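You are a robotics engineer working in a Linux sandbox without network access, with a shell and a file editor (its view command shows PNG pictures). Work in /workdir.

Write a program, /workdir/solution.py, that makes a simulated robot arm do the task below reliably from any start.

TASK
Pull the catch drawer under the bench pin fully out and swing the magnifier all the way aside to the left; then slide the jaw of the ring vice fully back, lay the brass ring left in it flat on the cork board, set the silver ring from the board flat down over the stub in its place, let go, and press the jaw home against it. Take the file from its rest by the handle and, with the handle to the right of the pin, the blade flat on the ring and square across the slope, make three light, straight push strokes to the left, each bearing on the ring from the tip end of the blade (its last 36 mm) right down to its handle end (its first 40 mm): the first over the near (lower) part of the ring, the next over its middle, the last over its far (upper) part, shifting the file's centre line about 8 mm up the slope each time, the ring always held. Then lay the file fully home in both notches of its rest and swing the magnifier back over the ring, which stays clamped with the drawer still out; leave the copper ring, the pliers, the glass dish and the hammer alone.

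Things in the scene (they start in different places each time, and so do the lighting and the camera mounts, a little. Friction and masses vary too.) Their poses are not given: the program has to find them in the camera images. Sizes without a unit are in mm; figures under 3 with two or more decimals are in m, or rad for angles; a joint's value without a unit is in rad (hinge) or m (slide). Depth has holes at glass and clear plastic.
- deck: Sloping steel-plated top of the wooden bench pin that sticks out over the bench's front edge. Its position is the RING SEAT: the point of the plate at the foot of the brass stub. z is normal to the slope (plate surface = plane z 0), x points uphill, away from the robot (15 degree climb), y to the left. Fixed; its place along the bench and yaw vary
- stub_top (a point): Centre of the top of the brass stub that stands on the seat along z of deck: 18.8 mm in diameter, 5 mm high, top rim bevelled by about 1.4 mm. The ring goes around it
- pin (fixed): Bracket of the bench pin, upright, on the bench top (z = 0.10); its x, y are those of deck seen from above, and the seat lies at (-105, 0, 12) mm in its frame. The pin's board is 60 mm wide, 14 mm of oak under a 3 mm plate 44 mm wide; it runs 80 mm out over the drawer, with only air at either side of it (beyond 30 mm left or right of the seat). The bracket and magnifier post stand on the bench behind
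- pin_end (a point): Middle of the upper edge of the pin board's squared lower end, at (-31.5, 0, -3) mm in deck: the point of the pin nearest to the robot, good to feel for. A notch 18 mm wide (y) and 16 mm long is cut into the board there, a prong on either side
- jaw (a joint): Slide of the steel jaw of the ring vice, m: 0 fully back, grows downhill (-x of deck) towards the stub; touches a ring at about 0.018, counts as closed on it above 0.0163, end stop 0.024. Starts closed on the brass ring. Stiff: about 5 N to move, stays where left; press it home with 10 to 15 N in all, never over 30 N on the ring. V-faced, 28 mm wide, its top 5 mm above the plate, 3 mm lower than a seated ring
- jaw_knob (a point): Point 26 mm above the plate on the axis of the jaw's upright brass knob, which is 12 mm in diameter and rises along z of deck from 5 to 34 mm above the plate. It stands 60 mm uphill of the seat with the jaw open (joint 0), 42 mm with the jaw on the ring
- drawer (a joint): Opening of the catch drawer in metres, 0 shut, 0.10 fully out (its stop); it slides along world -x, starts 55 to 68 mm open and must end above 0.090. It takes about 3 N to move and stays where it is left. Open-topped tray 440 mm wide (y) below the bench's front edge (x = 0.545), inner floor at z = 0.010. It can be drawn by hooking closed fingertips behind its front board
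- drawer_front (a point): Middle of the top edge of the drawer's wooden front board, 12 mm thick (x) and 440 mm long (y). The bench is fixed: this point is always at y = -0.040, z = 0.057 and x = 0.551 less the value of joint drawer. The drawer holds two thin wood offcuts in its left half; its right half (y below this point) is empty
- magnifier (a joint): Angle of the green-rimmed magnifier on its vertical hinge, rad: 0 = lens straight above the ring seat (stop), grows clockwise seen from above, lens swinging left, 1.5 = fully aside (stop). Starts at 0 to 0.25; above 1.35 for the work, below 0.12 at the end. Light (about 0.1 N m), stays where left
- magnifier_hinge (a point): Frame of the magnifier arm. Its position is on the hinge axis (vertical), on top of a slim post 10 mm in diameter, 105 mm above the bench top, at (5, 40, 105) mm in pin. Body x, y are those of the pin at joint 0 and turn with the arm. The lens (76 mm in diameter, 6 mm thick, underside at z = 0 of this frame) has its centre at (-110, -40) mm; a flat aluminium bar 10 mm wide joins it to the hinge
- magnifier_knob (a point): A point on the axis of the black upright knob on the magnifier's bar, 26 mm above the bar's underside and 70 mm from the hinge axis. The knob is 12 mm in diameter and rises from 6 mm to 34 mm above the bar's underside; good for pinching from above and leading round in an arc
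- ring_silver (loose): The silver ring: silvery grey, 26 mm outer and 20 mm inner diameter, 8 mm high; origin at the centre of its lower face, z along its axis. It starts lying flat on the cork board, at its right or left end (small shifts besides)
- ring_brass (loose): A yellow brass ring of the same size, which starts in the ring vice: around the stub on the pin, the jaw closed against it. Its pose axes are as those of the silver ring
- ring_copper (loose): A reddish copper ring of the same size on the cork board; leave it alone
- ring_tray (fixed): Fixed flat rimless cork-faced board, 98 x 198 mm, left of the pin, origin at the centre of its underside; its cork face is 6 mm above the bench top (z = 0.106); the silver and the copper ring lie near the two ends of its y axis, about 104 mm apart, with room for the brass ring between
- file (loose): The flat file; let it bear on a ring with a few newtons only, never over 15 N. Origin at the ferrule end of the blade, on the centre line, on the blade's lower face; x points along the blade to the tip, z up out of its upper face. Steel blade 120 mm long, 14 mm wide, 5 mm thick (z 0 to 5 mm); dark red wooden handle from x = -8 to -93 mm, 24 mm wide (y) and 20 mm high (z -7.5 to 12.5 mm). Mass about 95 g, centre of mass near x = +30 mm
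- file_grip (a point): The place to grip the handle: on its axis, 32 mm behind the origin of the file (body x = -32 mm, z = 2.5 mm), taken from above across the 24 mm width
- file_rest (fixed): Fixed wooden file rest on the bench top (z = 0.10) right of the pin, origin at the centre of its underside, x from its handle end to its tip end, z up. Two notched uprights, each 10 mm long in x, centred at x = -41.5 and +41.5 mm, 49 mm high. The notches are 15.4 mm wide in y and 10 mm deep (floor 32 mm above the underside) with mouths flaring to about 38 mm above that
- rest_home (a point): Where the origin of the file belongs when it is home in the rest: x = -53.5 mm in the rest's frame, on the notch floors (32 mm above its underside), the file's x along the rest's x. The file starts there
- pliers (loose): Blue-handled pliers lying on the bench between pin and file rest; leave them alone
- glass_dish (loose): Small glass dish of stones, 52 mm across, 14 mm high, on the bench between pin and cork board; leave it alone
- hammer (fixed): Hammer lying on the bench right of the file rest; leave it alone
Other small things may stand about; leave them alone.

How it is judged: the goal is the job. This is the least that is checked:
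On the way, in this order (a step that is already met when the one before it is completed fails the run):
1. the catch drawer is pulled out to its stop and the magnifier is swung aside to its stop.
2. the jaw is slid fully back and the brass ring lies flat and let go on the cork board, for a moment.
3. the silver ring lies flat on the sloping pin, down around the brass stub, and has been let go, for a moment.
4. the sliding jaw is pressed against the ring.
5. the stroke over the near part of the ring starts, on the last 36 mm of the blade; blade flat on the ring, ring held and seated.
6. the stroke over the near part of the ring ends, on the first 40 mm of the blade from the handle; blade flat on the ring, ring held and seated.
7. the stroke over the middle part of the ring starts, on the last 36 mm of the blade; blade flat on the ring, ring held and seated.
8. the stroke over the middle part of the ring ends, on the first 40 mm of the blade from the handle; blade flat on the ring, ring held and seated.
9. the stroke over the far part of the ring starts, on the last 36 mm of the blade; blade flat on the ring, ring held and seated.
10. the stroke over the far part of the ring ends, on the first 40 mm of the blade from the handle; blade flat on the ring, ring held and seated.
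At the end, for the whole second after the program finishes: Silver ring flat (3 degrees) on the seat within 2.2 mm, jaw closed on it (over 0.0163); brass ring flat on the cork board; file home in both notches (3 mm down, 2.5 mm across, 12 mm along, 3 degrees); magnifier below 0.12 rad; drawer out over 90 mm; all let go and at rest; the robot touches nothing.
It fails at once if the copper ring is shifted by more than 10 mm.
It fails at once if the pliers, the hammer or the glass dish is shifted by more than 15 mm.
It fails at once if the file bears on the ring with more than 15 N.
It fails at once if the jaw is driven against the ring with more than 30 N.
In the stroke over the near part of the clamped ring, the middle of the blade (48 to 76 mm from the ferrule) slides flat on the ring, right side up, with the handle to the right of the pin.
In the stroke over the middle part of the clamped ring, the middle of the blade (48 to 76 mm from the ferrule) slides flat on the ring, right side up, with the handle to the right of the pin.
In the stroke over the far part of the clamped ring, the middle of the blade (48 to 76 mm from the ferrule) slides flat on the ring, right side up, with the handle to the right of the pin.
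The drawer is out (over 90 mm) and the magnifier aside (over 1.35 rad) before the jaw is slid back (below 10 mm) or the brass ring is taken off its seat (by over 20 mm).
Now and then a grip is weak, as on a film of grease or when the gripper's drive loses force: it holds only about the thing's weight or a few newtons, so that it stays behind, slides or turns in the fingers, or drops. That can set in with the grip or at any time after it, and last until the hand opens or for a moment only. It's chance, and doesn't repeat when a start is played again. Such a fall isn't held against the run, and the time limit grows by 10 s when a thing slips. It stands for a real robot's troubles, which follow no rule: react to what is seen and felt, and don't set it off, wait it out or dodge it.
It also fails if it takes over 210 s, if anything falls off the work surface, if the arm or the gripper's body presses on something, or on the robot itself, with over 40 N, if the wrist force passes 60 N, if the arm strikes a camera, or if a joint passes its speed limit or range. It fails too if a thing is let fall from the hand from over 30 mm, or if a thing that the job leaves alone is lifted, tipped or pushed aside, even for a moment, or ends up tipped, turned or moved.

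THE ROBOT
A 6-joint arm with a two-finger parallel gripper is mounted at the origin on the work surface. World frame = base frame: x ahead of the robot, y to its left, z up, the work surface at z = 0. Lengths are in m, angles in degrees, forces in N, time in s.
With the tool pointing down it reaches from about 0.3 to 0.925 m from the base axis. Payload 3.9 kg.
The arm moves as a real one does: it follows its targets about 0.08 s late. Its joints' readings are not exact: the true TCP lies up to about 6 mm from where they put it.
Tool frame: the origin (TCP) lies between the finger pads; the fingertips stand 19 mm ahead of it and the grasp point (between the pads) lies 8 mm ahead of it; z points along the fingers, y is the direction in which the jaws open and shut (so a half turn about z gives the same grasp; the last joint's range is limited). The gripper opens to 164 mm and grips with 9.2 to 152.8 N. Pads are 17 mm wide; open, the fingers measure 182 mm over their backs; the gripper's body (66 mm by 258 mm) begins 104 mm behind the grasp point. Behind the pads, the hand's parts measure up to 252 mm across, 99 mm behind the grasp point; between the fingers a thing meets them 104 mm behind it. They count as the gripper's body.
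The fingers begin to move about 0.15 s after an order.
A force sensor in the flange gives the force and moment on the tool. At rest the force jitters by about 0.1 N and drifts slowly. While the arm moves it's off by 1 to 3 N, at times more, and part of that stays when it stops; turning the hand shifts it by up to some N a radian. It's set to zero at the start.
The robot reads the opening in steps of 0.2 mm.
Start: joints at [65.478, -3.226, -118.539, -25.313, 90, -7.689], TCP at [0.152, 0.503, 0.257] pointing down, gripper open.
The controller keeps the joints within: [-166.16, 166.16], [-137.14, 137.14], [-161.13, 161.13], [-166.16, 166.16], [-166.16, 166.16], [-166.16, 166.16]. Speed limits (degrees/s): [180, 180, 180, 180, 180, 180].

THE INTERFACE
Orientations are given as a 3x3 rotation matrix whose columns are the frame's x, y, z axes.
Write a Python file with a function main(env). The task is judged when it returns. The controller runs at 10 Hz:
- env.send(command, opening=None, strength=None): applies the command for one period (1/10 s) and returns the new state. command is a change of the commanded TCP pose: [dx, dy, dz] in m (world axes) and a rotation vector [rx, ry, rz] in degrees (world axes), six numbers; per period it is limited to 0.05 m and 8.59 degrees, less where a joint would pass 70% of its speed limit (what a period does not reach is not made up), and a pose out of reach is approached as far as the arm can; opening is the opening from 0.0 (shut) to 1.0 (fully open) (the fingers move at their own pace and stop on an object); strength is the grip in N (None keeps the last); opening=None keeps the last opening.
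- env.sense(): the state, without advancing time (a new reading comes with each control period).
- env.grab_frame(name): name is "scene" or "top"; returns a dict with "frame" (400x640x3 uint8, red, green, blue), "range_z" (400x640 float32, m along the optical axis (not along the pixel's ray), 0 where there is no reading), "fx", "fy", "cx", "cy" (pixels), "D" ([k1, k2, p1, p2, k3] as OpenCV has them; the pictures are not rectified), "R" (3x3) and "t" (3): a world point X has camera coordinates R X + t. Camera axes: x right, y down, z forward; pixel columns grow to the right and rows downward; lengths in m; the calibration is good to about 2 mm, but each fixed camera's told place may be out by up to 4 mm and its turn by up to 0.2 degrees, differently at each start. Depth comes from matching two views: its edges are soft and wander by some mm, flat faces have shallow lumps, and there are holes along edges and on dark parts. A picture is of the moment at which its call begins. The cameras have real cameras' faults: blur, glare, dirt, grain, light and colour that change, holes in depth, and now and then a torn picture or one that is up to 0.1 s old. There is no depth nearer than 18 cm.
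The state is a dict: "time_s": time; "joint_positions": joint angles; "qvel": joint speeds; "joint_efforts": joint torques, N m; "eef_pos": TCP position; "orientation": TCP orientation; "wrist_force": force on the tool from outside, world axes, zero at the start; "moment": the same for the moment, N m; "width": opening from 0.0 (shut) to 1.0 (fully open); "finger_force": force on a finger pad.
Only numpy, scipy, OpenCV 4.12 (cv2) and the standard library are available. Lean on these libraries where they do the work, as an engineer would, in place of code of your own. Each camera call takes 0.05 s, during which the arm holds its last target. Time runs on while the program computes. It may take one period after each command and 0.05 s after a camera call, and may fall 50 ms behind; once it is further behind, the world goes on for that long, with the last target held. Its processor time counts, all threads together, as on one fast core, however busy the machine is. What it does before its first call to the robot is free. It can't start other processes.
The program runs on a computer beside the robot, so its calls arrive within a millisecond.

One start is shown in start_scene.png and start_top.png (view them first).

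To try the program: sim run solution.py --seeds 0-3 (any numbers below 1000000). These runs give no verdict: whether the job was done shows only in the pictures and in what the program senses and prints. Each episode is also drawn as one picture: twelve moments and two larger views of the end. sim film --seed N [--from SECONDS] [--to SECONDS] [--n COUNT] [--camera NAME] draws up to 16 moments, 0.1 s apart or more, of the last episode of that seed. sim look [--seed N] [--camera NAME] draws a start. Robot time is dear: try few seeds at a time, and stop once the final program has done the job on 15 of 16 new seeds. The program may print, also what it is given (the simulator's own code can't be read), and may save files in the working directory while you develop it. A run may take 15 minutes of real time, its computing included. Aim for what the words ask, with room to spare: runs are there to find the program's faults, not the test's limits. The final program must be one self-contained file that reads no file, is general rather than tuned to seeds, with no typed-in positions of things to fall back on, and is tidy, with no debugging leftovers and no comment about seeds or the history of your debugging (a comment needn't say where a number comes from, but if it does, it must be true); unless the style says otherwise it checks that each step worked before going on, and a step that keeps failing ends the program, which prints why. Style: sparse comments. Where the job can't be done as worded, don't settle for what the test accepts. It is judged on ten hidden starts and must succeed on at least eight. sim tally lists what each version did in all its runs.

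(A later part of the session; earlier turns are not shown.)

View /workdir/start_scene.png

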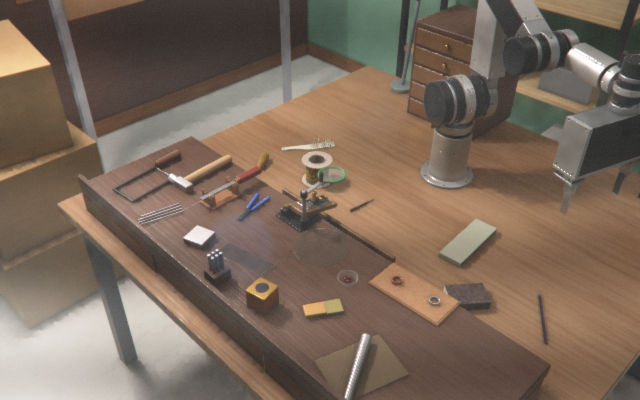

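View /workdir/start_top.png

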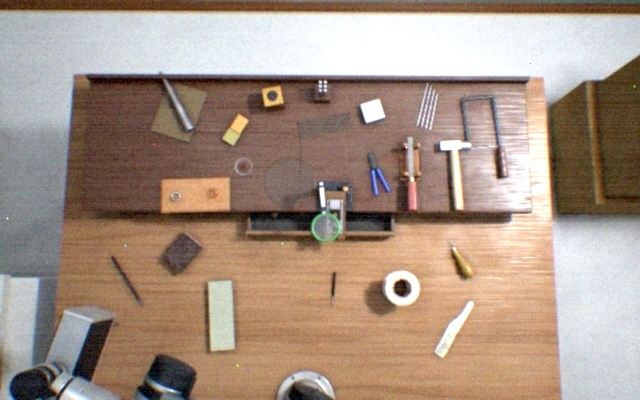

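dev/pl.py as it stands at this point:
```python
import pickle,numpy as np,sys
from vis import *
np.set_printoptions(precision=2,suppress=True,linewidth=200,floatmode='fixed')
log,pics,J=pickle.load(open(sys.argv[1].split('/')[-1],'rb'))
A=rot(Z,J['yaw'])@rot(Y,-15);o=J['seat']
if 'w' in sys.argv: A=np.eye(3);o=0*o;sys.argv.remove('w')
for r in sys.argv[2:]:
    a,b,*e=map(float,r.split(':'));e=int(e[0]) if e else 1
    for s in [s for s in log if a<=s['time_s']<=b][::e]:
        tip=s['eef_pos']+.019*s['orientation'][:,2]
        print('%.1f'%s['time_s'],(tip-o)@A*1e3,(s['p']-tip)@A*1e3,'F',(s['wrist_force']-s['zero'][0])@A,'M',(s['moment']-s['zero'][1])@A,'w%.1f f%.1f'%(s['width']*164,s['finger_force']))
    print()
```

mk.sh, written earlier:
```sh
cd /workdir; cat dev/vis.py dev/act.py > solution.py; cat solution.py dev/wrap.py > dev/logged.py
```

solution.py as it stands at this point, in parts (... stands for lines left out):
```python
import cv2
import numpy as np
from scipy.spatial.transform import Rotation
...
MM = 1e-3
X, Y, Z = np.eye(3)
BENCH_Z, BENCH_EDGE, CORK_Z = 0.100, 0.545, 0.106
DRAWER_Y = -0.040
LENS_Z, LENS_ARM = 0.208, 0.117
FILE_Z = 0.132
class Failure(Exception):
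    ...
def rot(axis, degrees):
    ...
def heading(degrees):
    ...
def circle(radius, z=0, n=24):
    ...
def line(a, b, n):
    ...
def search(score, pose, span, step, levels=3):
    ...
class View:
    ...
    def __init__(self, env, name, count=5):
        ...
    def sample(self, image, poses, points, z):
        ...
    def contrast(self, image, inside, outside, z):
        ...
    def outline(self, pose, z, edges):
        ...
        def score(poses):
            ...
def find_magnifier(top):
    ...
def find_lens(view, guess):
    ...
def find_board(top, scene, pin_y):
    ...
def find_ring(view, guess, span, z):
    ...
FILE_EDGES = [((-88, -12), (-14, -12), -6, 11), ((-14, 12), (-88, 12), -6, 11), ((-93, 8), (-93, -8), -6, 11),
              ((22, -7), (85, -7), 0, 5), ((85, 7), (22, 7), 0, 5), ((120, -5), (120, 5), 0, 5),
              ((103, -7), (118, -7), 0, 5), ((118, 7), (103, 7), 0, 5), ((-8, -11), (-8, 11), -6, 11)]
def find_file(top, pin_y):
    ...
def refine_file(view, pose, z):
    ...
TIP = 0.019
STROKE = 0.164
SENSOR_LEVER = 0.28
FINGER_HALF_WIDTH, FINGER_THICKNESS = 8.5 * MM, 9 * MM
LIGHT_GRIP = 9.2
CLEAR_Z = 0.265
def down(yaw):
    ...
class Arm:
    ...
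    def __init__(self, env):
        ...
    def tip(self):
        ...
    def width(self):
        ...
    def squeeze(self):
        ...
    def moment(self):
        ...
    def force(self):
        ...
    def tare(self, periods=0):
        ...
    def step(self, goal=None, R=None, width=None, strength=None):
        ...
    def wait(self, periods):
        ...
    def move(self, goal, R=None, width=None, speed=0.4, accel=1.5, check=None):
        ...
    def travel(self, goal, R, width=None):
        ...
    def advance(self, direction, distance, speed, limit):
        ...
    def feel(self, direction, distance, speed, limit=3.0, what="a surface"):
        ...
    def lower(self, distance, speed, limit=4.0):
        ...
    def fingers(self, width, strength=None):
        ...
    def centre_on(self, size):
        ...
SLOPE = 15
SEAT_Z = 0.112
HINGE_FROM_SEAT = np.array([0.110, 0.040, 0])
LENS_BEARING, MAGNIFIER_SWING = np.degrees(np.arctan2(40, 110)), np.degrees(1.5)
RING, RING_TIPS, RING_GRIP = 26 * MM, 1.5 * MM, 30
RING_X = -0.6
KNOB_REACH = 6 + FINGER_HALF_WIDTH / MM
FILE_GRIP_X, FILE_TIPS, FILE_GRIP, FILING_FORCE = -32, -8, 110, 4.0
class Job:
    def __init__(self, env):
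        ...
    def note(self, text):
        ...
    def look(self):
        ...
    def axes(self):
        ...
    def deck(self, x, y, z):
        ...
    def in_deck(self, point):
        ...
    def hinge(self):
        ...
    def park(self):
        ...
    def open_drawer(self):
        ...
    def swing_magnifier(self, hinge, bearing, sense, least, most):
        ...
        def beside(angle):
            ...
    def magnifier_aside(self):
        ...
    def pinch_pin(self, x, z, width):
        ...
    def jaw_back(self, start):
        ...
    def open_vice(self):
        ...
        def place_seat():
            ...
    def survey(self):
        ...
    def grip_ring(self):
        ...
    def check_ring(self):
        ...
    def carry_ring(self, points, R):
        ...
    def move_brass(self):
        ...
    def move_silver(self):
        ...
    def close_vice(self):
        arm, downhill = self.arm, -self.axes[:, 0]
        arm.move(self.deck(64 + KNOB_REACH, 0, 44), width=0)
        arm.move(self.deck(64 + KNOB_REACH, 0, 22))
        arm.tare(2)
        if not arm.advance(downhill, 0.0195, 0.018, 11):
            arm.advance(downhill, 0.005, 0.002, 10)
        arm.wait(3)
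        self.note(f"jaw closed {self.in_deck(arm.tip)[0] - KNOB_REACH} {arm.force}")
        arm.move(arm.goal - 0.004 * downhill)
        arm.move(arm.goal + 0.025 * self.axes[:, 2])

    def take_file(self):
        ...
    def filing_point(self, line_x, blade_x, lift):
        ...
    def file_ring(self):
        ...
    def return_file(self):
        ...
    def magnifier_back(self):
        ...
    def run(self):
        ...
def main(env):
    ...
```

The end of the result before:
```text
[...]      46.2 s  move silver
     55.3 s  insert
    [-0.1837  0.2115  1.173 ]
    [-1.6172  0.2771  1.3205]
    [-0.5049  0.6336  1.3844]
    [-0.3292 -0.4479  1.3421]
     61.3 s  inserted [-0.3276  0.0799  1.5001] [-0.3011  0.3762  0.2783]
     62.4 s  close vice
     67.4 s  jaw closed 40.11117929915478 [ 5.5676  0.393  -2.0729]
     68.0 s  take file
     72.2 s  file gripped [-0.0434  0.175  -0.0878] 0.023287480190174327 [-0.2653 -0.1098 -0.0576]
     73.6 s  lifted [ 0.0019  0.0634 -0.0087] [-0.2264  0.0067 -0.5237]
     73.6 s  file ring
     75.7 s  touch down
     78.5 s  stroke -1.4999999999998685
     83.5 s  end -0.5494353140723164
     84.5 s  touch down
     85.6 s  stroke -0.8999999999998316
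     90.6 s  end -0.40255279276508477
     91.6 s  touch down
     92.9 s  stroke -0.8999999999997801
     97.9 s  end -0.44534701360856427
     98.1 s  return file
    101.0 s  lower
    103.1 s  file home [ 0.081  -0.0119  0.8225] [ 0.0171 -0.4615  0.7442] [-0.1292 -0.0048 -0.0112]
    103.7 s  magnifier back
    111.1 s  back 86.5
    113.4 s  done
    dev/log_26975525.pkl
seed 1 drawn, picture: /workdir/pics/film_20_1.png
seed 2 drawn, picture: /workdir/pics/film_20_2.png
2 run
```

```bash
cd /workdir/dev; python3 pl.py log_26965821.pkl 58:61.5:2 64.5:68:2 76:84:2 91.8:98.4:3 w 71:74:2 101.5:104.3:2
```

View /workdir/pics/film_20_1.png

```text
58.0 [495.53   5.18 112.81] [ 0.13 -0.12 -0.05] F [-0.34  0.16  0.17] M [-0.06  0.10 -0.01] w24.4 f30.0
58.2 [495.62   5.28 112.75] [ 0.43 -0.17  0.12] F [-1.68 -0.17  0.29] M [-0.18  0.39 -0.03] w24.4 f30.0
58.4 [495.78   5.27 112.65] [ 0.65 -0.13  0.33] F [-4.29 -0.14  0.53] M [-0.21  1.02 -0.04] w24.4 f30.0
58.6 [495.73   5.29 112.77] [-0.27 -0.24 -0.06] F [-3.46 -0.40 -0.63] M [-0.27  0.91 -0.05] w24.4 f30.0
58.8 [495.56   5.32 112.84] [-0.29 -0.29 -0.18] F [-0.84 -0.80 -1.15] M [-0.29  0.29 -0.06] w24.4 f30.0
59.0 [495.16   5.39 112.70] [-0.27 -0.39 -0.14] F [-0.34  0.36 -1.03] M [ 0.01  0.01 -0.00] w24.4 f30.0
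59.2 [494.60   5.20 112.57] [-0.09 -0.24 -0.11] F [-0.09 -0.12 -0.97] M [-0.00  0.01 -0.00] w24.4 f30.0
59.4 [494.28   5.10 112.60] [-0.16 -0.19 -0.25] F [ 1.34  0.29 -0.81] M [ 0.04 -0.31  0.00] w24.4 f30.0
59.6 [494.22   5.08 112.66] [-0.48 -0.20 -0.41] F [ 1.01  0.40 -0.89] M [ 0.08 -0.26  0.01] w24.4 f30.0
59.8 [495.11   4.89 112.85] [ 0.36  0.16 -0.14] F [-0.34 -0.40 -0.62] M [-0.00  0.01 -0.01] w24.4 f30.0
60.0 [495.40   5.33 113.04] [ 0.05 -0.08 -0.33] F [-0.37 -0.60 -0.96] M [-0.08  0.06 -0.03] w24.4 f30.0
60.2 [495.42   5.50 113.00] [-0.01  0.14 -0.29] F [-0.99 -2.25 -0.76] M [-0.44  0.16 -0.13] w24.4 f30.0
60.4 [495.40   5.62 112.90] [-0.03  0.43 -0.18] F [-1.66 -2.55 -0.62] M [-0.57  0.30 -0.16] w24.4 f30.0
60.6 [495.45   5.54 112.85] [ 0.02 -0.50 -0.14] F [-2.31 -1.82 -0.59] M [-0.31  0.37 -0.10] w24.4 f30.0
60.8 [495.53   5.33 112.83] [-0.04 -0.48 -0.12] F [-1.77 -0.97 -1.23] M [-0.01  0.26 -0.02] w24.4 f30.0
61.0 [495.61   4.81 112.86] [-0.08 -0.36 -0.14] F [-1.43  0.16 -0.80] M [0.17 0.25 0.04] w24.4 f30.0
61.2 [495.60   4.57 112.81] [-0.04 -0.52 -0.10] F [-2.10  1.83 -0.76] M [0.60 0.36 0.15] w24.4 f30.0
61.4 [495.55   4.68 112.79] [-0.08  0.37 -0.07] F [-1.78 -0.60 -0.86] M [0.08 0.17 0.00] w24.4 f30.0

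64.5 [553.95  11.11 150.42] [ 0.00 -0.34 -0.43] F [ 6.20  0.53 -1.33] M [ 0.25 -1.42  0.04] w0.5 f2.5
64.7 [550.53  10.77 149.50] [ 0.02 -0.33 -0.42] F [ 6.10  1.20 -1.94] M [ 0.25 -1.41  0.04] w0.5 f2.5
64.9 [547.62  10.50 148.70] [-0.49 -0.39 -0.54] F [ 5.64  0.94 -1.50] M [ 0.25 -1.31  0.05] w0.5 f2.4
65.1 [547.17  10.45 148.56] [-0.42 -0.39 -0.51] F [ 6.12  0.90 -1.42] M [ 0.25 -1.32  0.04] w0.5 f2.3
65.3 [546.80  10.42 148.48] [-0.44 -0.39 -0.53] F [ 5.90  1.50 -1.44] M [ 0.25 -1.33  0.06] w0.5 f2.3
65.5 [546.41  10.38 148.38] [-0.43 -0.39 -0.53] F [ 5.83  1.27 -1.52] M [ 0.25 -1.32  0.05] w0.5 f2.3
65.7 [546.02  10.35 148.26] [-0.42 -0.39 -0.52] F [ 5.42  1.80 -1.54] M [ 0.26 -1.32  0.05] w0.5 f2.3
65.9 [545.63  10.31 148.15] [-0.42 -0.40 -0.51] F [ 5.38  0.95 -1.88] M [ 0.26 -1.31  0.05] w0.5 f2.3
66.1 [545.25  10.28 148.05] [-0.42 -0.40 -0.52] F [ 5.27  0.70 -1.79] M [ 0.25 -1.31  0.05] w0.5 f2.3
66.3 [544.87  10.24 147.95] [-0.43 -0.40 -0.52] F [ 5.78  0.89 -1.71] M [ 0.26 -1.31  0.05] w0.5 f2.3
66.5 [544.49  10.20 147.85] [-0.43 -0.40 -0.52] F [ 5.28  0.68 -1.66] M [ 0.26 -1.32  0.04] w0.5 f2.3
66.7 [544.11  10.15 147.75] [-0.44 -0.38 -0.52] F [ 5.38  1.10 -2.15] M [ 0.26 -1.32  0.06] w0.5 f2.3
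66.9 [543.71  10.12 147.64] [-0.42 -0.39 -0.52] F [ 5.24  0.99 -2.04] M [ 0.26 -1.31  0.05] w0.5 f2.3
67.1 [543.33  10.08 147.53] [-0.42 -0.39 -0.51] F [ 5.05  0.81 -1.70] M [ 0.26 -1.32  0.05] w0.5 f2.3
67.3 [542.96  10.04 147.44] [-0.44 -0.39 -0.53] F [ 5.07  0.61 -1.69] M [ 0.26 -1.33  0.05] w0.5 f2.4
67.5 [542.82  10.03 147.40] [-0.49 -0.40 -0.54] F [ 5.23  0.55 -1.96] M [ 0.25 -1.32  0.04] w0.5 f2.3
67.7 [542.95   9.99 147.50] [-0.62 -0.36 -0.64] F [ 0.22 -0.05  0.12] M [ 0.02 -0.16 -0.01] w0.5 f0.3
67.9 [545.21   9.75 148.83] [ 0.96  0.26 -0.94] F [ 0.23 -0.26 -0.88] M [-0.01 -0.03 -0.00] w0.5 f0.0

76.0 [ 496.26 -130.74  131.36] [-1.90  0.06  2.68] F [5.32 1.49 0.64] M [-0.09  0.67  0.04] w23.3 f110.0
76.2 [ 499.50 -130.06  115.81] [-0.12 -0.14 -0.61] F [ 6.96  1.64 -1.16] M [-0.10  0.68  0.04] w23.3 f110.0
76.4 [ 499.74 -130.14  115.82] [-0.37 -0.05 -0.62] F [6.64 1.44 0.02] M [-0.10  0.66  0.04] w23.3 f110.0
76.6 [ 499.68 -130.09  115.32] [-0.23 -0.10 -0.40] F [ 0.94  0.04 -0.03] M [ 0.00  0.00 -0.01] w23.3 f110.0
76.8 [ 499.74 -130.04  114.51] [-0.13 -0.13 -0.17] F [ 1.13 -0.06  0.08] M [-0.00 -0.00 -0.00] w23.3 f110.0
77.0 [ 499.86 -130.01  113.85] [-0.10 -0.15 -0.09] F [0.86 0.01 0.36] M [ 0.01 -0.01 -0.01] w23.3 f110.0
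77.2 [ 500.00 -130.00  113.24] [-0.09 -0.15 -0.07] F [0.31 0.18 0.86] M [ 0.01 -0.00 -0.00] w23.3 f110.0
77.4 [ 500.16 -129.98  112.67] [-0.09 -0.15 -0.07] F [0.43 0.20 0.65] M [ 0.01 -0.01 -0.00] w23.3 f110.0
77.6 [ 500.30 -129.95  112.08] [-0.08 -0.16 -0.06] F [ 0.10 -0.46  0.76] M [ 0.01 -0.01  0.00] w23.3 f110.0
77.8 [ 500.47 -129.95  111.51] [-0.09 -0.15 -0.07] F [ 0.09 -0.38 -0.11] M [-0.00 -0.00  0.00] w23.3 f110.0
78.0 [ 500.62 -129.93  110.92] [-0.08 -0.15 -0.07] F [ 0.40 -0.30 -0.34] M [-0.00 -0.00  0.00] w23.3 f110.0
78.2 [ 500.78 -129.92  110.35] [-0.09 -0.14 -0.08] F [ 0.35 -0.47 -0.23] M [-0.00 -0.01 -0.01] w23.3 f110.0
78.4 [ 500.96 -129.92  109.80] [-0.12 -0.13 -0.11] F [-0.00 -0.19  0.52] M [0.06 0.03 0.03] w23.3 f110.0
78.6 [ 501.15 -129.91  109.28] [-0.15 -0.13 -0.16] F [-0.58 -0.29  1.89] M [0.16 0.10 0.09] w23.3 f110.0
78.8 [ 501.30 -129.89  108.80] [-0.14 -0.13 -0.26] F [-0.80 -0.38  2.56] M [0.23 0.16 0.13] w23.3 f110.0
79.0 [ 501.31 -129.90  108.70] [-0.13 -0.13 -0.25] F [-0.54 -0.65  2.84] M [0.20 0.15 0.12] w23.3 f110.0
79.2 [ 501.26 -129.51  108.64] [-0.07 -0.51 -0.24] F [-0.34 -2.11  3.19] M [-0.03  0.04  0.01] w23.3 f110.0
79.4 [ 500.83 -125.82  108.15] [ 0.03 -0.63  0.20] F [-0.24 -1.61  4.41] M [0.01 0.02 0.00] w23.3 f110.0
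79.6 [ 500.46 -122.15  108.30] [ 0.04 -0.72  0.06] F [-1.30 -2.22  4.29] M [-0.02  0.03  0.02] w23.3 f110.0
79.8 [ 500.12 -118.55  108.47] [ 0.03 -0.74 -0.07] F [-0.84 -2.30  3.22] M [-0.04  0.04  0.01] w23.3 f110.0
80.0 [ 499.80 -114.99  108.55] [-0.00 -0.73 -0.16] F [-0.79 -2.13  4.09] M [-0.04  0.04  0.01] w23.3 f110.0
80.2 [ 499.46 -111.43  108.57] [-0.01 -0.72 -0.17] F [-0.12 -1.48  3.98] M [-0.05  0.03  0.00] w23.3 f110.0
80.4 [ 499.11 -107.87  108.58] [-0.01 -0.71 -0.18] F [-0.21 -2.42  3.72] M [-0.09  0.03 -0.01] w23.3 f110.0
80.6 [ 498.78 -104.29  108.60] [-0.03 -0.71 -0.20] F [-0.74 -2.41  4.19] M [-0.10  0.04 -0.00] w23.3 f110.0
80.8 [ 498.42 -100.73  108.60] [-0.02 -0.70 -0.20] F [-0.68 -2.29  4.85] M [-0.12  0.03 -0.01] w23.3 f110.0
81.0 [498.07 -97.16 108.63] [-0.02 -0.69 -0.20] F [-1.00 -2.48  4.43] M [-0.15  0.03 -0.02] w23.3 f110.0
81.2 [497.70 -93.57 108.65] [-0.01 -0.71 -0.19] F [-1.21 -3.49  5.51] M [-0.16  0.02 -0.03] w23.3 f110.0
81.4 [497.32 -89.99 108.71] [-0.00 -0.72 -0.18] F [-0.37 -2.41  5.00] M [-0.17  0.02 -0.04] w23.3 f110.0
81.6 [496.96 -86.40 108.76] [ 0.00 -0.73 -0.17] F [-0.82 -1.54  4.44] M [-0.20  0.02 -0.04] w23.3 f110.0
81.8 [496.60 -82.84 108.81] [-0.00 -0.73 -0.18] F [-0.12 -2.04  5.40] M [-0.20  0.01 -0.05] w23.3 f110.0
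82.0 [496.23 -79.25 108.86] [-0.00 -0.74 -0.17] F [-0.64 -2.62  4.37] M [-0.22 -0.00 -0.06] w23.3 f110.0
82.2 [495.88 -75.67 108.89] [-0.00 -0.74 -0.17] F [-0.61 -2.38  4.85] M [-0.22 -0.02 -0.06] w23.3 f110.0
82.4 [495.52 -72.10 108.95] [-0.01 -0.74 -0.18] F [-0.33 -2.89  4.29] M [-0.23 -0.03 -0.07] w23.3 f110.0
82.6 [495.16 -68.54 108.98] [-0.00 -0.73 -0.18] F [-1.59 -2.59  4.98] M [-0.24 -0.03 -0.06] w23.3 f110.0
82.8 [494.79 -64.96 109.03] [ 0.00 -0.74 -0.17] F [ 0.12 -1.97  5.12] M [-0.24 -0.03 -0.09] w23.3 f110.0
83.0 [494.43 -61.38 109.07] [ 0.00 -0.75 -0.16] F [ 0.20 -2.31  3.63] M [-0.27 -0.03 -0.08] w23.3 f110.0
83.2 [494.09 -57.83 109.09] [-0.01 -0.72 -0.18] F [ 0.17 -2.17  4.20] M [-0.29 -0.02 -0.09] w23.3 f110.0
83.4 [493.74 -54.27 109.11] [-0.01 -0.71 -0.18] F [-0.98 -2.15  3.77] M [-0.31 -0.02 -0.08] w23.3 f110.0
83.6 [493.46 -51.28 109.11] [-0.08 -0.12 -0.19] F [-0.75 -1.61  4.58] M [-0.29 -0.04 -0.08] w23.3 f110.0
83.8 [493.06 -51.10 109.80] [ 0.32 -0.31 -0.86] F [ 0.51  0.22 -0.87] M [-0.03  0.01 -0.00] w23.3 f110.0
84.0 [491.46 -51.70 113.14] [0.62 0.17 0.64] F [0.29 0.52 0.79] M [0.07 0.02 0.01] w23.3 f110.0

91.8 [ 511.59 -108.09  115.88] [-0.89  4.11 -0.20] F [ 0.46 -0.41  1.14] M [-0.02 -0.01 -0.01] w23.3 f110.0
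92.1 [ 515.78 -128.58  115.74] [-0.02 -0.02 -0.16] F [ 0.24 -0.40 -0.65] M [-0.07 -0.01 -0.02] w23.3 f110.0
92.4 [ 515.77 -128.52  115.57] [-0.00 -0.08  0.01] F [-0.13  0.07  0.17] M [-0.00 -0.01 -0.00] w23.3 f110.0
92.7 [ 516.08 -128.68  114.78] [-0.09  0.10 -0.07] F [-0.02 -0.11  0.16] M [ 0.00 -0.01 -0.00] w23.3 f110.0
93.0 [ 516.58 -128.57  114.12] [-0.35  0.02 -0.28] F [ 0.02 -0.27  0.33] M [0.02 0.02 0.02] w23.3 f110.0
93.3 [ 516.98 -128.51  113.42] [-0.53 -0.02 -0.45] F [-0.66 -0.98  2.35] M [0.04 0.13 0.08] w23.3 f110.0
93.6 [ 516.88 -128.50  113.05] [-0.32 -0.02 -0.44] F [-0.08 -1.91  3.28] M [ 0.03 -0.07 -0.04] w23.3 f110.0
93.9 [ 516.43 -126.05  112.47] [-0.03 -0.68  0.07] F [-0.62 -2.37  4.27] M [ 0.04 -0.08 -0.03] w23.3 f110.0
94.2 [ 515.82 -120.63  112.49] [ 0.05 -0.74  0.07] F [-0.58 -2.84  4.82] M [-0.00 -0.05 -0.03] w23.3 f110.0
94.5 [ 515.29 -115.25  112.73] [ 0.03 -0.76 -0.09] F [-0.70 -1.70  4.35] M [-0.02 -0.04 -0.03] w23.3 f110.0
94.8 [ 514.78 -109.91  112.81] [ 0.01 -0.74 -0.15] F [-0.61 -2.34  4.37] M [-0.04 -0.04 -0.04] w23.3 f110.0
95.1 [ 514.28 -104.56  112.90] [-0.02 -0.73 -0.19] F [ 0.08 -1.85  4.62] M [-0.06 -0.04 -0.04] w23.3 f110.0
95.4 [513.72 -99.21 112.91] [ 0.00 -0.72 -0.16] F [-0.96 -2.79  4.27] M [-0.09 -0.03 -0.04] w23.3 f110.0
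95.7 [513.21 -93.86 112.96] [-0.01 -0.72 -0.19] F [-0.64 -2.91  3.60] M [-0.12 -0.04 -0.05] w23.3 f110.0
96.0 [512.68 -88.50 112.98] [-0.01 -0.71 -0.19] F [-0.93 -2.61  4.61] M [-0.14 -0.04 -0.04] w23.3 f110.0
96.3 [512.14 -83.13 113.02] [-0.00 -0.72 -0.18] F [-1.26 -2.49  4.46] M [-0.16 -0.03 -0.04] w23.3 f110.0
96.6 [511.60 -77.77 113.08] [-0.00 -0.73 -0.18] F [-1.20 -2.47  4.79] M [-0.16 -0.02 -0.04] w23.3 f110.0
96.9 [511.04 -72.39 113.14] [ 0.01 -0.74 -0.17] F [-0.87 -2.59  4.96] M [-0.17 -0.02 -0.05] w23.3 f110.0
97.2 [510.48 -67.03 113.22] [ 0.02 -0.75 -0.15] F [-0.56 -3.30  3.81] M [-0.19 -0.02 -0.06] w23.3 f110.0
97.5 [509.99 -61.69 113.26] [-0.01 -0.72 -0.19] F [-0.51 -1.97  4.87] M [-0.20 -0.02 -0.06] w23.3 f110.0
97.8 [509.43 -56.32 113.30] [ 0.01 -0.74 -0.16] F [-1.08 -2.72  3.97] M [-0.23 -0.03 -0.06] w23.3 f110.0
98.1 [508.91 -50.96 113.33] [ 0.00 -0.74 -0.18] F [-0.50 -2.72  4.18] M [-0.25 -0.02 -0.07] w23.3 f110.0
98.4 [508.43 -49.60 114.07] [ 0.30 -0.31 -0.87] F [ 0.10 -0.93  0.61] M [ 0.01 -0.00 -0.01] w23.3 f110.0

71.0 [ 608.71 -310.43  134.49] [-0.05 -0.04  1.15] F [0.71 0.30 0.62] M [-0.00 -0.01  0.01] w46.0 f0.0
71.2 [ 608.74 -310.36  126.46] [-0.08 -0.11  1.17] F [ 0.28 -0.48 -0.00] M [-0.00 -0.00  0.00] w46.0 f0.0
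71.4 [ 608.61 -310.28  123.53] [ 0.04 -0.20  0.11] F [ 0.28 -0.08  0.12] M [-0.02 -0.01  0.00] w46.0 f0.0
71.6 [ 608.63 -310.29  123.55] [ 0.03 -0.19  0.09] F [0.31 0.30 0.46] M [ 0.00 -0.00 -0.00] w42.8 f0.0
71.8 [ 608.51 -310.54  123.58] [0.15 0.07 0.06] F [ 1.04 -0.72  0.16] M [-0.30 -0.09  0.01] w24.0 f9.2
72.0 [ 608.51 -310.54  123.58] [0.15 0.06 0.06] F [ 0.94 -0.84  0.09] M [-0.31 -0.12  0.00] w24.0 f9.2
72.2 [ 608.50 -310.57  123.58] [0.15 0.03 0.05] F [ 1.66 -1.77  0.14] M [-0.56 -0.27 -0.02] w23.3 f110.0
72.4 [ 608.50 -310.59  123.59] [0.15 0.05 0.04] F [ 1.30 -1.91 -0.09] M [-0.55 -0.26 -0.02] w23.3 f110.0
72.6 [ 608.10 -310.49  124.51] [ 0.55 -0.05 -0.06] F [ 1.43 -3.27 -2.36] M [-0.96 -0.03 -0.06] w23.3 f110.0
72.8 [ 608.17 -310.49  130.96] [ 0.48 -0.05 -0.93] F [-0.44 -1.36 -1.28] M [-0.47  0.18 -0.06] w23.3 f110.0
73.0 [ 608.84 -310.19  140.56] [-0.19 -0.34 -1.81] F [ 0.13 -0.01 -0.64] M [ 0.00  0.06 -0.00] w23.3 f110.0
73.2 [ 608.90 -310.21  149.75] [-0.24 -0.33 -1.63] F [-0.12  0.56 -1.26] M [ 0.01  0.07 -0.00] w23.3 f110.0
73.4 [ 608.91 -310.23  156.58] [-0.25 -0.31 -0.99] F [ 0.34  0.66 -0.51] M [0.01 0.07 0.01] w23.3 f110.0
73.6 [ 608.84 -310.26  158.82] [-0.19 -0.28 -0.19] F [ 0.22  0.67 -1.23] M [0.01 0.07 0.01] w23.3 f110.0
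73.8 [ 608.76 -310.29  158.79] [-0.10 -0.25 -0.15] F [ 0.78  0.57 -1.38] M [0.01 0.07 0.01] w23.3 f110.0
74.0 [ 607.18 -308.19  159.32] [ 0.52 -0.91 -0.73] F [ 1.29 -0.48  0.59] M [-0.06  0.02  0.00] w23.3 f110.0

101.5 [ 609.53 -310.84  152.95] [-0.87  0.30  1.28] F [-5.96 -1.67  0.81] M [ 0.10 -0.64 -0.03] w23.3 f110.0
101.7 [ 608.54 -310.18  141.50] [ 0.12 -0.36  0.13] F [-6.83 -1.98 -1.26] M [ 0.12 -0.58 -0.04] w23.3 f110.0
101.9 [ 608.78 -310.35  141.64] [-0.12 -0.19 -0.00] F [-6.84 -1.76 -0.23] M [ 0.11 -0.60 -0.04] w23.3 f110.0
102.1 [ 608.91 -310.49  140.86] [-0.26 -0.05 -0.23] F [-0.09  0.46  0.45] M [ 0.01 -0.01  0.01] w23.3 f110.0
102.3 [ 608.75 -310.47  138.59] [-0.09 -0.07  0.04] F [ 0.34  0.08 -0.17] M [ 0.01 -0.01  0.01] w23.3 f110.0
102.5 [ 608.71 -310.44  136.49] [-0.05 -0.10  0.14] F [ 0.57 -0.31  0.05] M [-0.00 -0.00  0.00] w23.3 f110.0
102.7 [ 608.72 -310.45  134.48] [-0.07 -0.09  0.15] F [-0.09 -0.01 -0.47] M [0.00 0.01 0.00] w23.3 f110.0
102.9 [ 608.73 -310.44  132.49] [-0.08 -0.10  0.14] F [-0.06  1.07  0.16] M [ 0.02 -0.01  0.02] w23.3 f110.0
103.1 [ 608.80 -310.58  130.62] [-0.14  0.04  0.02] F [ 0.19 -0.06  0.82] M [-0.27 -0.01 -0.00] w23.3 f110.0
103.3 [ 608.78 -310.62  128.57] [-0.13 -0.04  0.07] F [-0.01 -0.76  1.17] M [-0.22 -0.05  0.02] w23.3 f110.0
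103.5 [ 608.77 -310.65  126.49] [-0.10 -0.12  0.14] F [ 0.65 -0.46  0.35] M [-0.16 -0.05  0.04] w23.3 f110.0
103.7 [ 608.75 -310.63  124.42] [-0.06 -0.20  0.22] F [-0.40 -0.91  0.57] M [-0.10 -0.04  0.04] w23.3 f110.0
103.9 [ 608.76 -310.63  123.72] [-0.07 -0.21 -0.09] F [0.04 0.21 0.81] M [ 0.01 -0.07  0.00] w26.7 f0.0
104.1 [ 608.78 -310.62  123.74] [-0.09 -0.22 -0.10] F [-0.05 -0.07  0.76] M [ 0.00 -0.07 -0.00] w43.5 f0.0
104.3 [ 608.78 -310.62  123.74] [-0.09 -0.21 -0.10] F [0.11 0.08 0.79] M [-0.00 -0.07  0.00] w44.0 f0.0
```

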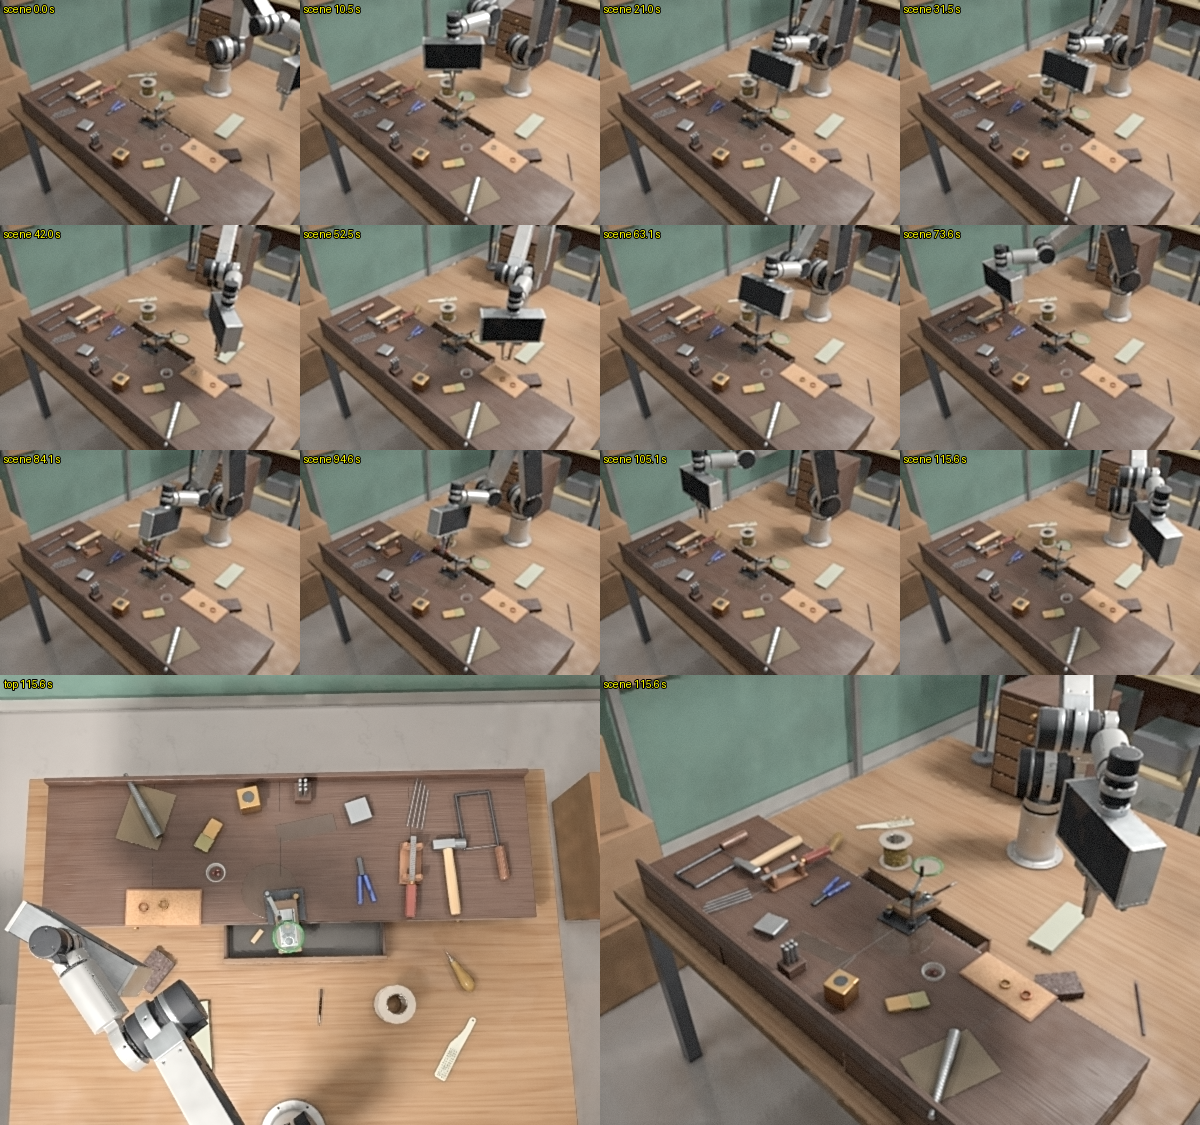

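```bash
cd /workdir/dev; sed -i 's|^KNOB_REACH = .*|KNOB_REACH = 13.7|; s|arm.advance(downhill, 0.005, 0.002, 10)|arm.advance(downhill, 0.007, 0.002, 10)|; s|arm.advance(downhill, 0.0195|arm.advance(downhill, 0.021|' act.py; sh mk.sh; cd ..; sim run dev/logged.py --seeds 3-8 | grep -vE '  (open|magnifier|survey|move|close|take|file ring|touch|return|lower|insert$|guess|mag|pinch|ring w)|drawn'
```

```text
seed 3: ran (119.08 s, 0.08 s of it while the program computed)
  peaks (forces smoothed over 0.04 s; joint_speed as a share of its limit): {'wrist_N': 23.33, 'joint_speed': 0.58}
  printed:
      8.4 s  drawer 0.0020
     30.7 s  jaw [27.6727  0.0146 21.7919] [44.3364 -0.1605 21.4938] [-12.9585   0.4614   5.7611]
     39.2 s  seat [ 0.4929 -0.0586  0.1115] 1.3183168072050606
     39.2 s  shifts [[ 1.8822 -6.505  -0.    ]
     [ 2.5222 -5.225  -0.    ]] [30.27115249633789, 61.25718688964844]
     39.2 s  rings [0.5906 0.3845 0.    ] [0.5906 0.3845 0.    ] file [array([ 0.654 , -0.3283, 10.04  ]), array([ 0.65  , -0.3266,  9.32  ])]
     46.4 s  cork 0.10543144093748202
    [-0.0538  0.2507  1.1094]
    [-1.5428  0.1587  1.4785]
    [-0.3429  0.5967  1.3961]
    [-0.2129 -0.4953  1.2763]
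     63.3 s  inserted [-0.1884  0.0681  1.4957] [-0.4356  0.1716  0.2683]
     68.9 s  jaw closed 40.622766592161184 [12.1057 -0.3334 -4.2169]
     73.6 s  file gripped [-0.0149  0.2381 -0.093 ] 0.023287480190174327 [-0.0645  0.0145 -0.0302]
     75.0 s  lifted [-0.0166  0.0663 -0.0052] [-0.2369 -0.0591 -0.9259]
     81.5 s  stroke -6.599999999999792
     86.5 s  end -5.451721151638222
     89.4 s  stroke -8.3999999999997
     94.4 s  end -3.4034162577461404
     96.6 s  stroke -8.09999999999966
    101.6 s  end -3.5447865389908024
    106.8 s  file home [-0.0282  0.5282  1.0859] [-0.1366  0.5324  2.8505] [0.1491 0.0383 0.0152]
    114.9 s  back 86.5
    117.2 s  done
    dev/log_27134598.pkl
seed 4: ran (116.4 s)
  peaks (forces smoothed over 0.04 s; joint_speed as a share of its limit): {'wrist_N': 22.79, 'joint_speed': 0.58}
  printed:
      8.4 s  drawer 0.0020
     31.1 s  jaw [30.6728  0.1455 21.7955] [47.3861  0.1558 21.3172] [-13.728    1.6373   4.1183]
     39.6 s  seat [ 0.4981 -0.0207  0.1115] -4.411009299271031
     39.6 s  shifts [[-2.4538 -5.9847 -0.    ]
     [-3.2538 -7.1047 -0.    ]] [24.898508071899414, 31.004030227661133]
     39.6 s  rings [0.5937 0.2811 0.    ] [0.5961 0.2796 0.    ] file [array([ 0.6392, -0.3097, 10.6   ]), array([ 0.6403, -0.3075,  9.4   ])]
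     46.6 s  cork 0.10550299230460698
    [0.4808 0.165  1.247 ]
    [-0.8992  0.2797  1.3304]
    [-0.6542  0.4705  1.2656]
    [ 0.117  -0.6832  1.3267]
     62.8 s  inserted [0.0967 0.1384 1.4765] [-0.1067  0.0037  0.2233]
     68.5 s  jaw closed 40.512547149622804 [12.4878 -1.0436 -3.704 ]
     73.3 s  file gripped [ 0.0066  0.5279 -0.002 ] 0.023287480190174327 [-0.0635 -0.0333 -0.0009]
     74.7 s  lifted [-0.0207  0.0476  0.0028] [-0.17   -0.0738 -1.098 ]
     79.4 s  stroke -1.1999999999998163
     84.4 s  end -0.6974637251480869
     86.9 s  stroke -1.7999999999997218
     91.9 s  end -0.7158633423516155
     94.0 s  stroke -1.19999999999966
     99.0 s  end -0.680815384679442
    104.1 s  file home [0.0788 0.1349 0.8333] [0.0039 0.0018 0.0812] [ 0.0005 -0.0011  0.0052]
    112.4 s  back 88.0
    114.6 s  done
    dev/log_27128033.pkl
seed 5: ran (115.2 s)
  peaks (forces smoothed over 0.04 s; joint_speed as a share of its limit): {'wrist_N': 37.79, 'joint_speed': 0.62}
  printed:
      8.4 s  drawer 0.0020
     30.9 s  jaw [29.5431  0.1307 21.964 ] [47.172   0.436  21.3383] [-13.1594   1.797    4.6496]
     39.4 s  seat [0.4967 0.0046 0.1115] -2.035721889428728
     39.4 s  shifts [[ 0.3591 -3.9267 -0.    ]
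     [-0.3609 -8.6467 -0.    ]] [22.640533447265625, 46.08913040161133]
     39.4 s  rings [0.5763 0.2878 0.    ] [0.5723 0.2823 0.    ] file [array([ 0.6484, -0.3274, -4.88  ]), array([ 0.6516, -0.3282, -4.56  ])]
     46.0 s  cork 0.10555775193721913
    [0.2639 0.1424 1.3104]
    [-1.0421  0.2645  1.3545]
    [-0.9238  0.2688  1.2315]
    [-0.8495  0.2382  1.1884]
     61.5 s  inserted [0.1153 0.12   1.476 ] [-10.9441   2.5566  13.7607]
     67.1 s  jaw closed 40.61033212530718 [12.0264 -0.444  -3.9239]
     72.0 s  file gripped [ 0.0698  0.3832 -0.103 ] 0.023287480190174327 [-0.0372 -0.0169 -0.0007]
     73.4 s  lifted [-0.0684  0.0036 -0.0061] [-0.013  -0.2443 -1.108 ]
     78.4 s  stroke -1.1999999999999833
     83.4 s  end -0.737463334829035
     85.8 s  stroke -1.4999999999999787
     90.8 s  end -0.7894579278092033
     93.0 s  stroke -1.1999999999999655
     98.0 s  end -0.6231728211387363
    103.3 s  file home [0.0612 0.0944 0.8367] [-0.2697  0.2825  0.6967] [0.0791 0.0755 0.0183]
    111.3 s  back 88.0
    113.4 s  done
    dev/log_27128471.pkl
seed 6: ran (117.8 s)
  peaks (forces smoothed over 0.04 s; joint_speed as a share of its limit): {'wrist_N': 25.79, 'joint_speed': 0.57}
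  printed:
      8.5 s  drawer 0.0019
     31.1 s  jaw [29.0832 -0.001  21.7467] [45.8731 -0.3186 21.3342] [-13.6711  -0.1451   5.3547]
     39.6 s  seat [ 0.4955 -0.0436  0.1115] -1.0360807332964348
     39.6 s  shifts [[-1.2836 -6.8665 -0.    ]
     [ 3.7564 -6.3865 -0.    ]] [17.369972229003906, 31.12194061279297]
     39.6 s  rings [0.6063 0.386  0.    ] [0.6063 0.3852 0.    ] file [array([ 0.6564, -0.3048, -6.24  ]), array([ 0.6544, -0.3027, -7.68  ])]
     46.7 s  cork 0.10547883542673633
    [0.5048 0.1948 1.1014]
    [-1.0098  0.1418  1.4901]
    [0.0636 0.6644 1.4456]
    [ 0.0779 -0.6825  1.2718]
     63.7 s  inserted [0.0847 0.1508 1.46  ] [ 0.1659  0.0217 -0.42  ]
     69.4 s  jaw closed 40.55171655912444 [12.7148 -0.5772 -3.7844]
     74.1 s  file gripped [0.2101 1.5181 0.006 ] 0.023287480190174327 [ 0.0284  0.0425 -0.0092]
     75.5 s  lifted [0.0128 0.0261 0.0095] [-0.0932  0.0456 -1.4043]
     80.5 s  stroke -1.2000000000000561
     85.5 s  end -0.8017501063232174
     87.8 s  stroke -1.200000000000088
     92.8 s  end -0.7591811347448092
     95.3 s  stroke -1.8000000000000025
    100.3 s  end -0.8021273957780155
    105.7 s  file home [0.0516 0.1399 0.8189] [-0.0463  0.0363  0.0172] [ 0.0102  0.013  -0.0254]
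    113.7 s  back 88.0
    116.0 s  done
    dev/log_27128520.pkl
seed 7: ran (118.6 s)
  peaks (forces smoothed over 0.04 s; joint_speed as a share of its limit): {'wrist_N': 38.66, 'joint_speed': 0.59}
  printed:
      8.5 s  drawer 0.0019
     30.7 s  jaw [30.6533  0.1573 21.7901] [47.1362  0.1988 21.357 ] [-14.3419   1.1092   5.8903]
     39.2 s  seat [0.4957 0.0148 0.1115] -2.7632137318577614
     39.2 s  shifts [[ 0.2919 -5.6698 -0.    ]
     [-3.3881 -4.5498 -0.    ]] [28.59709358215332, 43.90494918823242]
     39.2 s  rings [0.5819 0.3932 0.    ] [0.581  0.3912 0.    ] file [array([ 0.6531, -0.2709, -6.48  ]), array([ 0.6501, -0.2691, -7.48  ])]
     45.9 s  cork 0.10558842213836636
    [3.966  0.1252 1.3434]
    [-3.7732  0.1236  1.341 ]
    [0.1414 0.567  1.3871]
    [ 0.3247 -0.5089  1.3103]
     65.1 s  inserted [0.0884 0.1451 1.473 ] [-0.0195 -0.0119  0.068 ]
     70.7 s  jaw closed 40.549894416927756 [12.4575 -0.9654 -5.2266]
     75.5 s  file gripped [ 0.0058  0.3087 -0.0948] 0.023287480190174327 [-0.0701  0.0262 -0.0111]
     76.9 s  lifted [-0.0048  0.0617 -0.0013] [-0.2204 -0.017  -0.6396]
     81.8 s  stroke -1.1999999999997506
     86.8 s  end -0.9672516538526823
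     89.1 s  stroke -1.1999999999996476
     94.1 s  end -0.8222532821732537
     96.4 s  stroke -1.1999999999995552
    101.4 s  end -0.6287268668616612
    106.7 s  file home [0.0557 0.1127 0.8348] [0.0122 0.0088 0.2637] [ 0.0025 -0.0034  0.0103]
    114.7 s  back 88.0
    116.8 s  done
    dev/log_27264548.pkl
seed 8: ran (115.6 s)
  peaks (forces smoothed over 0.04 s; joint_speed as a share of its limit): {'wrist_N': 25.2, 'joint_speed': 0.61}
  printed:
      8.4 s  drawer 0.0020
     30.1 s  jaw [26.7946  0.1172 22.0821] [43.7873  0.3005 21.4661] [-13.7341   0.7467   6.6504]
     38.6 s  seat [0.4939 0.012  0.1115] 3.7320248767145823
     38.6 s  shifts [[ 1.9533 -6.6367 -0.    ]
     [ 4.1133 -5.7567 -0.    ]] [12.20443344116211, 33.84081268310547]
     38.6 s  rings [0.5941 0.3821 0.    ] [0.5956 0.3833 0.    ] file [array([ 0.6469, -0.2924, -6.04  ]), array([ 0.646 , -0.2921, -7.52  ])]
     45.4 s  cork 0.10545541847929826
    [0.5055 0.2167 1.092 ]
    [-1.0036  0.1396  1.4656]
    [0.0968 0.6886 1.4851]
    [ 0.1583 -0.6229  1.2946]
     62.1 s  inserted [0.115  0.1385 1.4736] [ 0.1435 -0.0224 -0.4641]
     67.7 s  jaw closed 40.61956894056047 [12.7287  0.6835 -4.9738]
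     72.5 s  file gripped [ 0.3117  2.4453 -0.063 ] 0.023469413629160066 [0.0751 0.0418 0.0031]
     73.9 s  lifted [ 0.0145  0.0767 -0.0052] [-0.2738  0.0518 -0.5077]
     79.0 s  stroke -1.4999999999997815
     84.0 s  end -0.924384385100672
     86.4 s  stroke -1.799999999999848
     91.4 s  end -0.9007391102258996
     93.5 s  stroke -1.1999999999998963
     98.5 s  end -0.8114011003073757
    103.9 s  file home [0.075  0.1847 0.8589] [0.0711 0.5094 0.738 ] [ 0.1426 -0.0199  0.0179]
    111.8 s  back 88.0
    113.8 s  done
    dev/log_27257616.pkl
6 run
```

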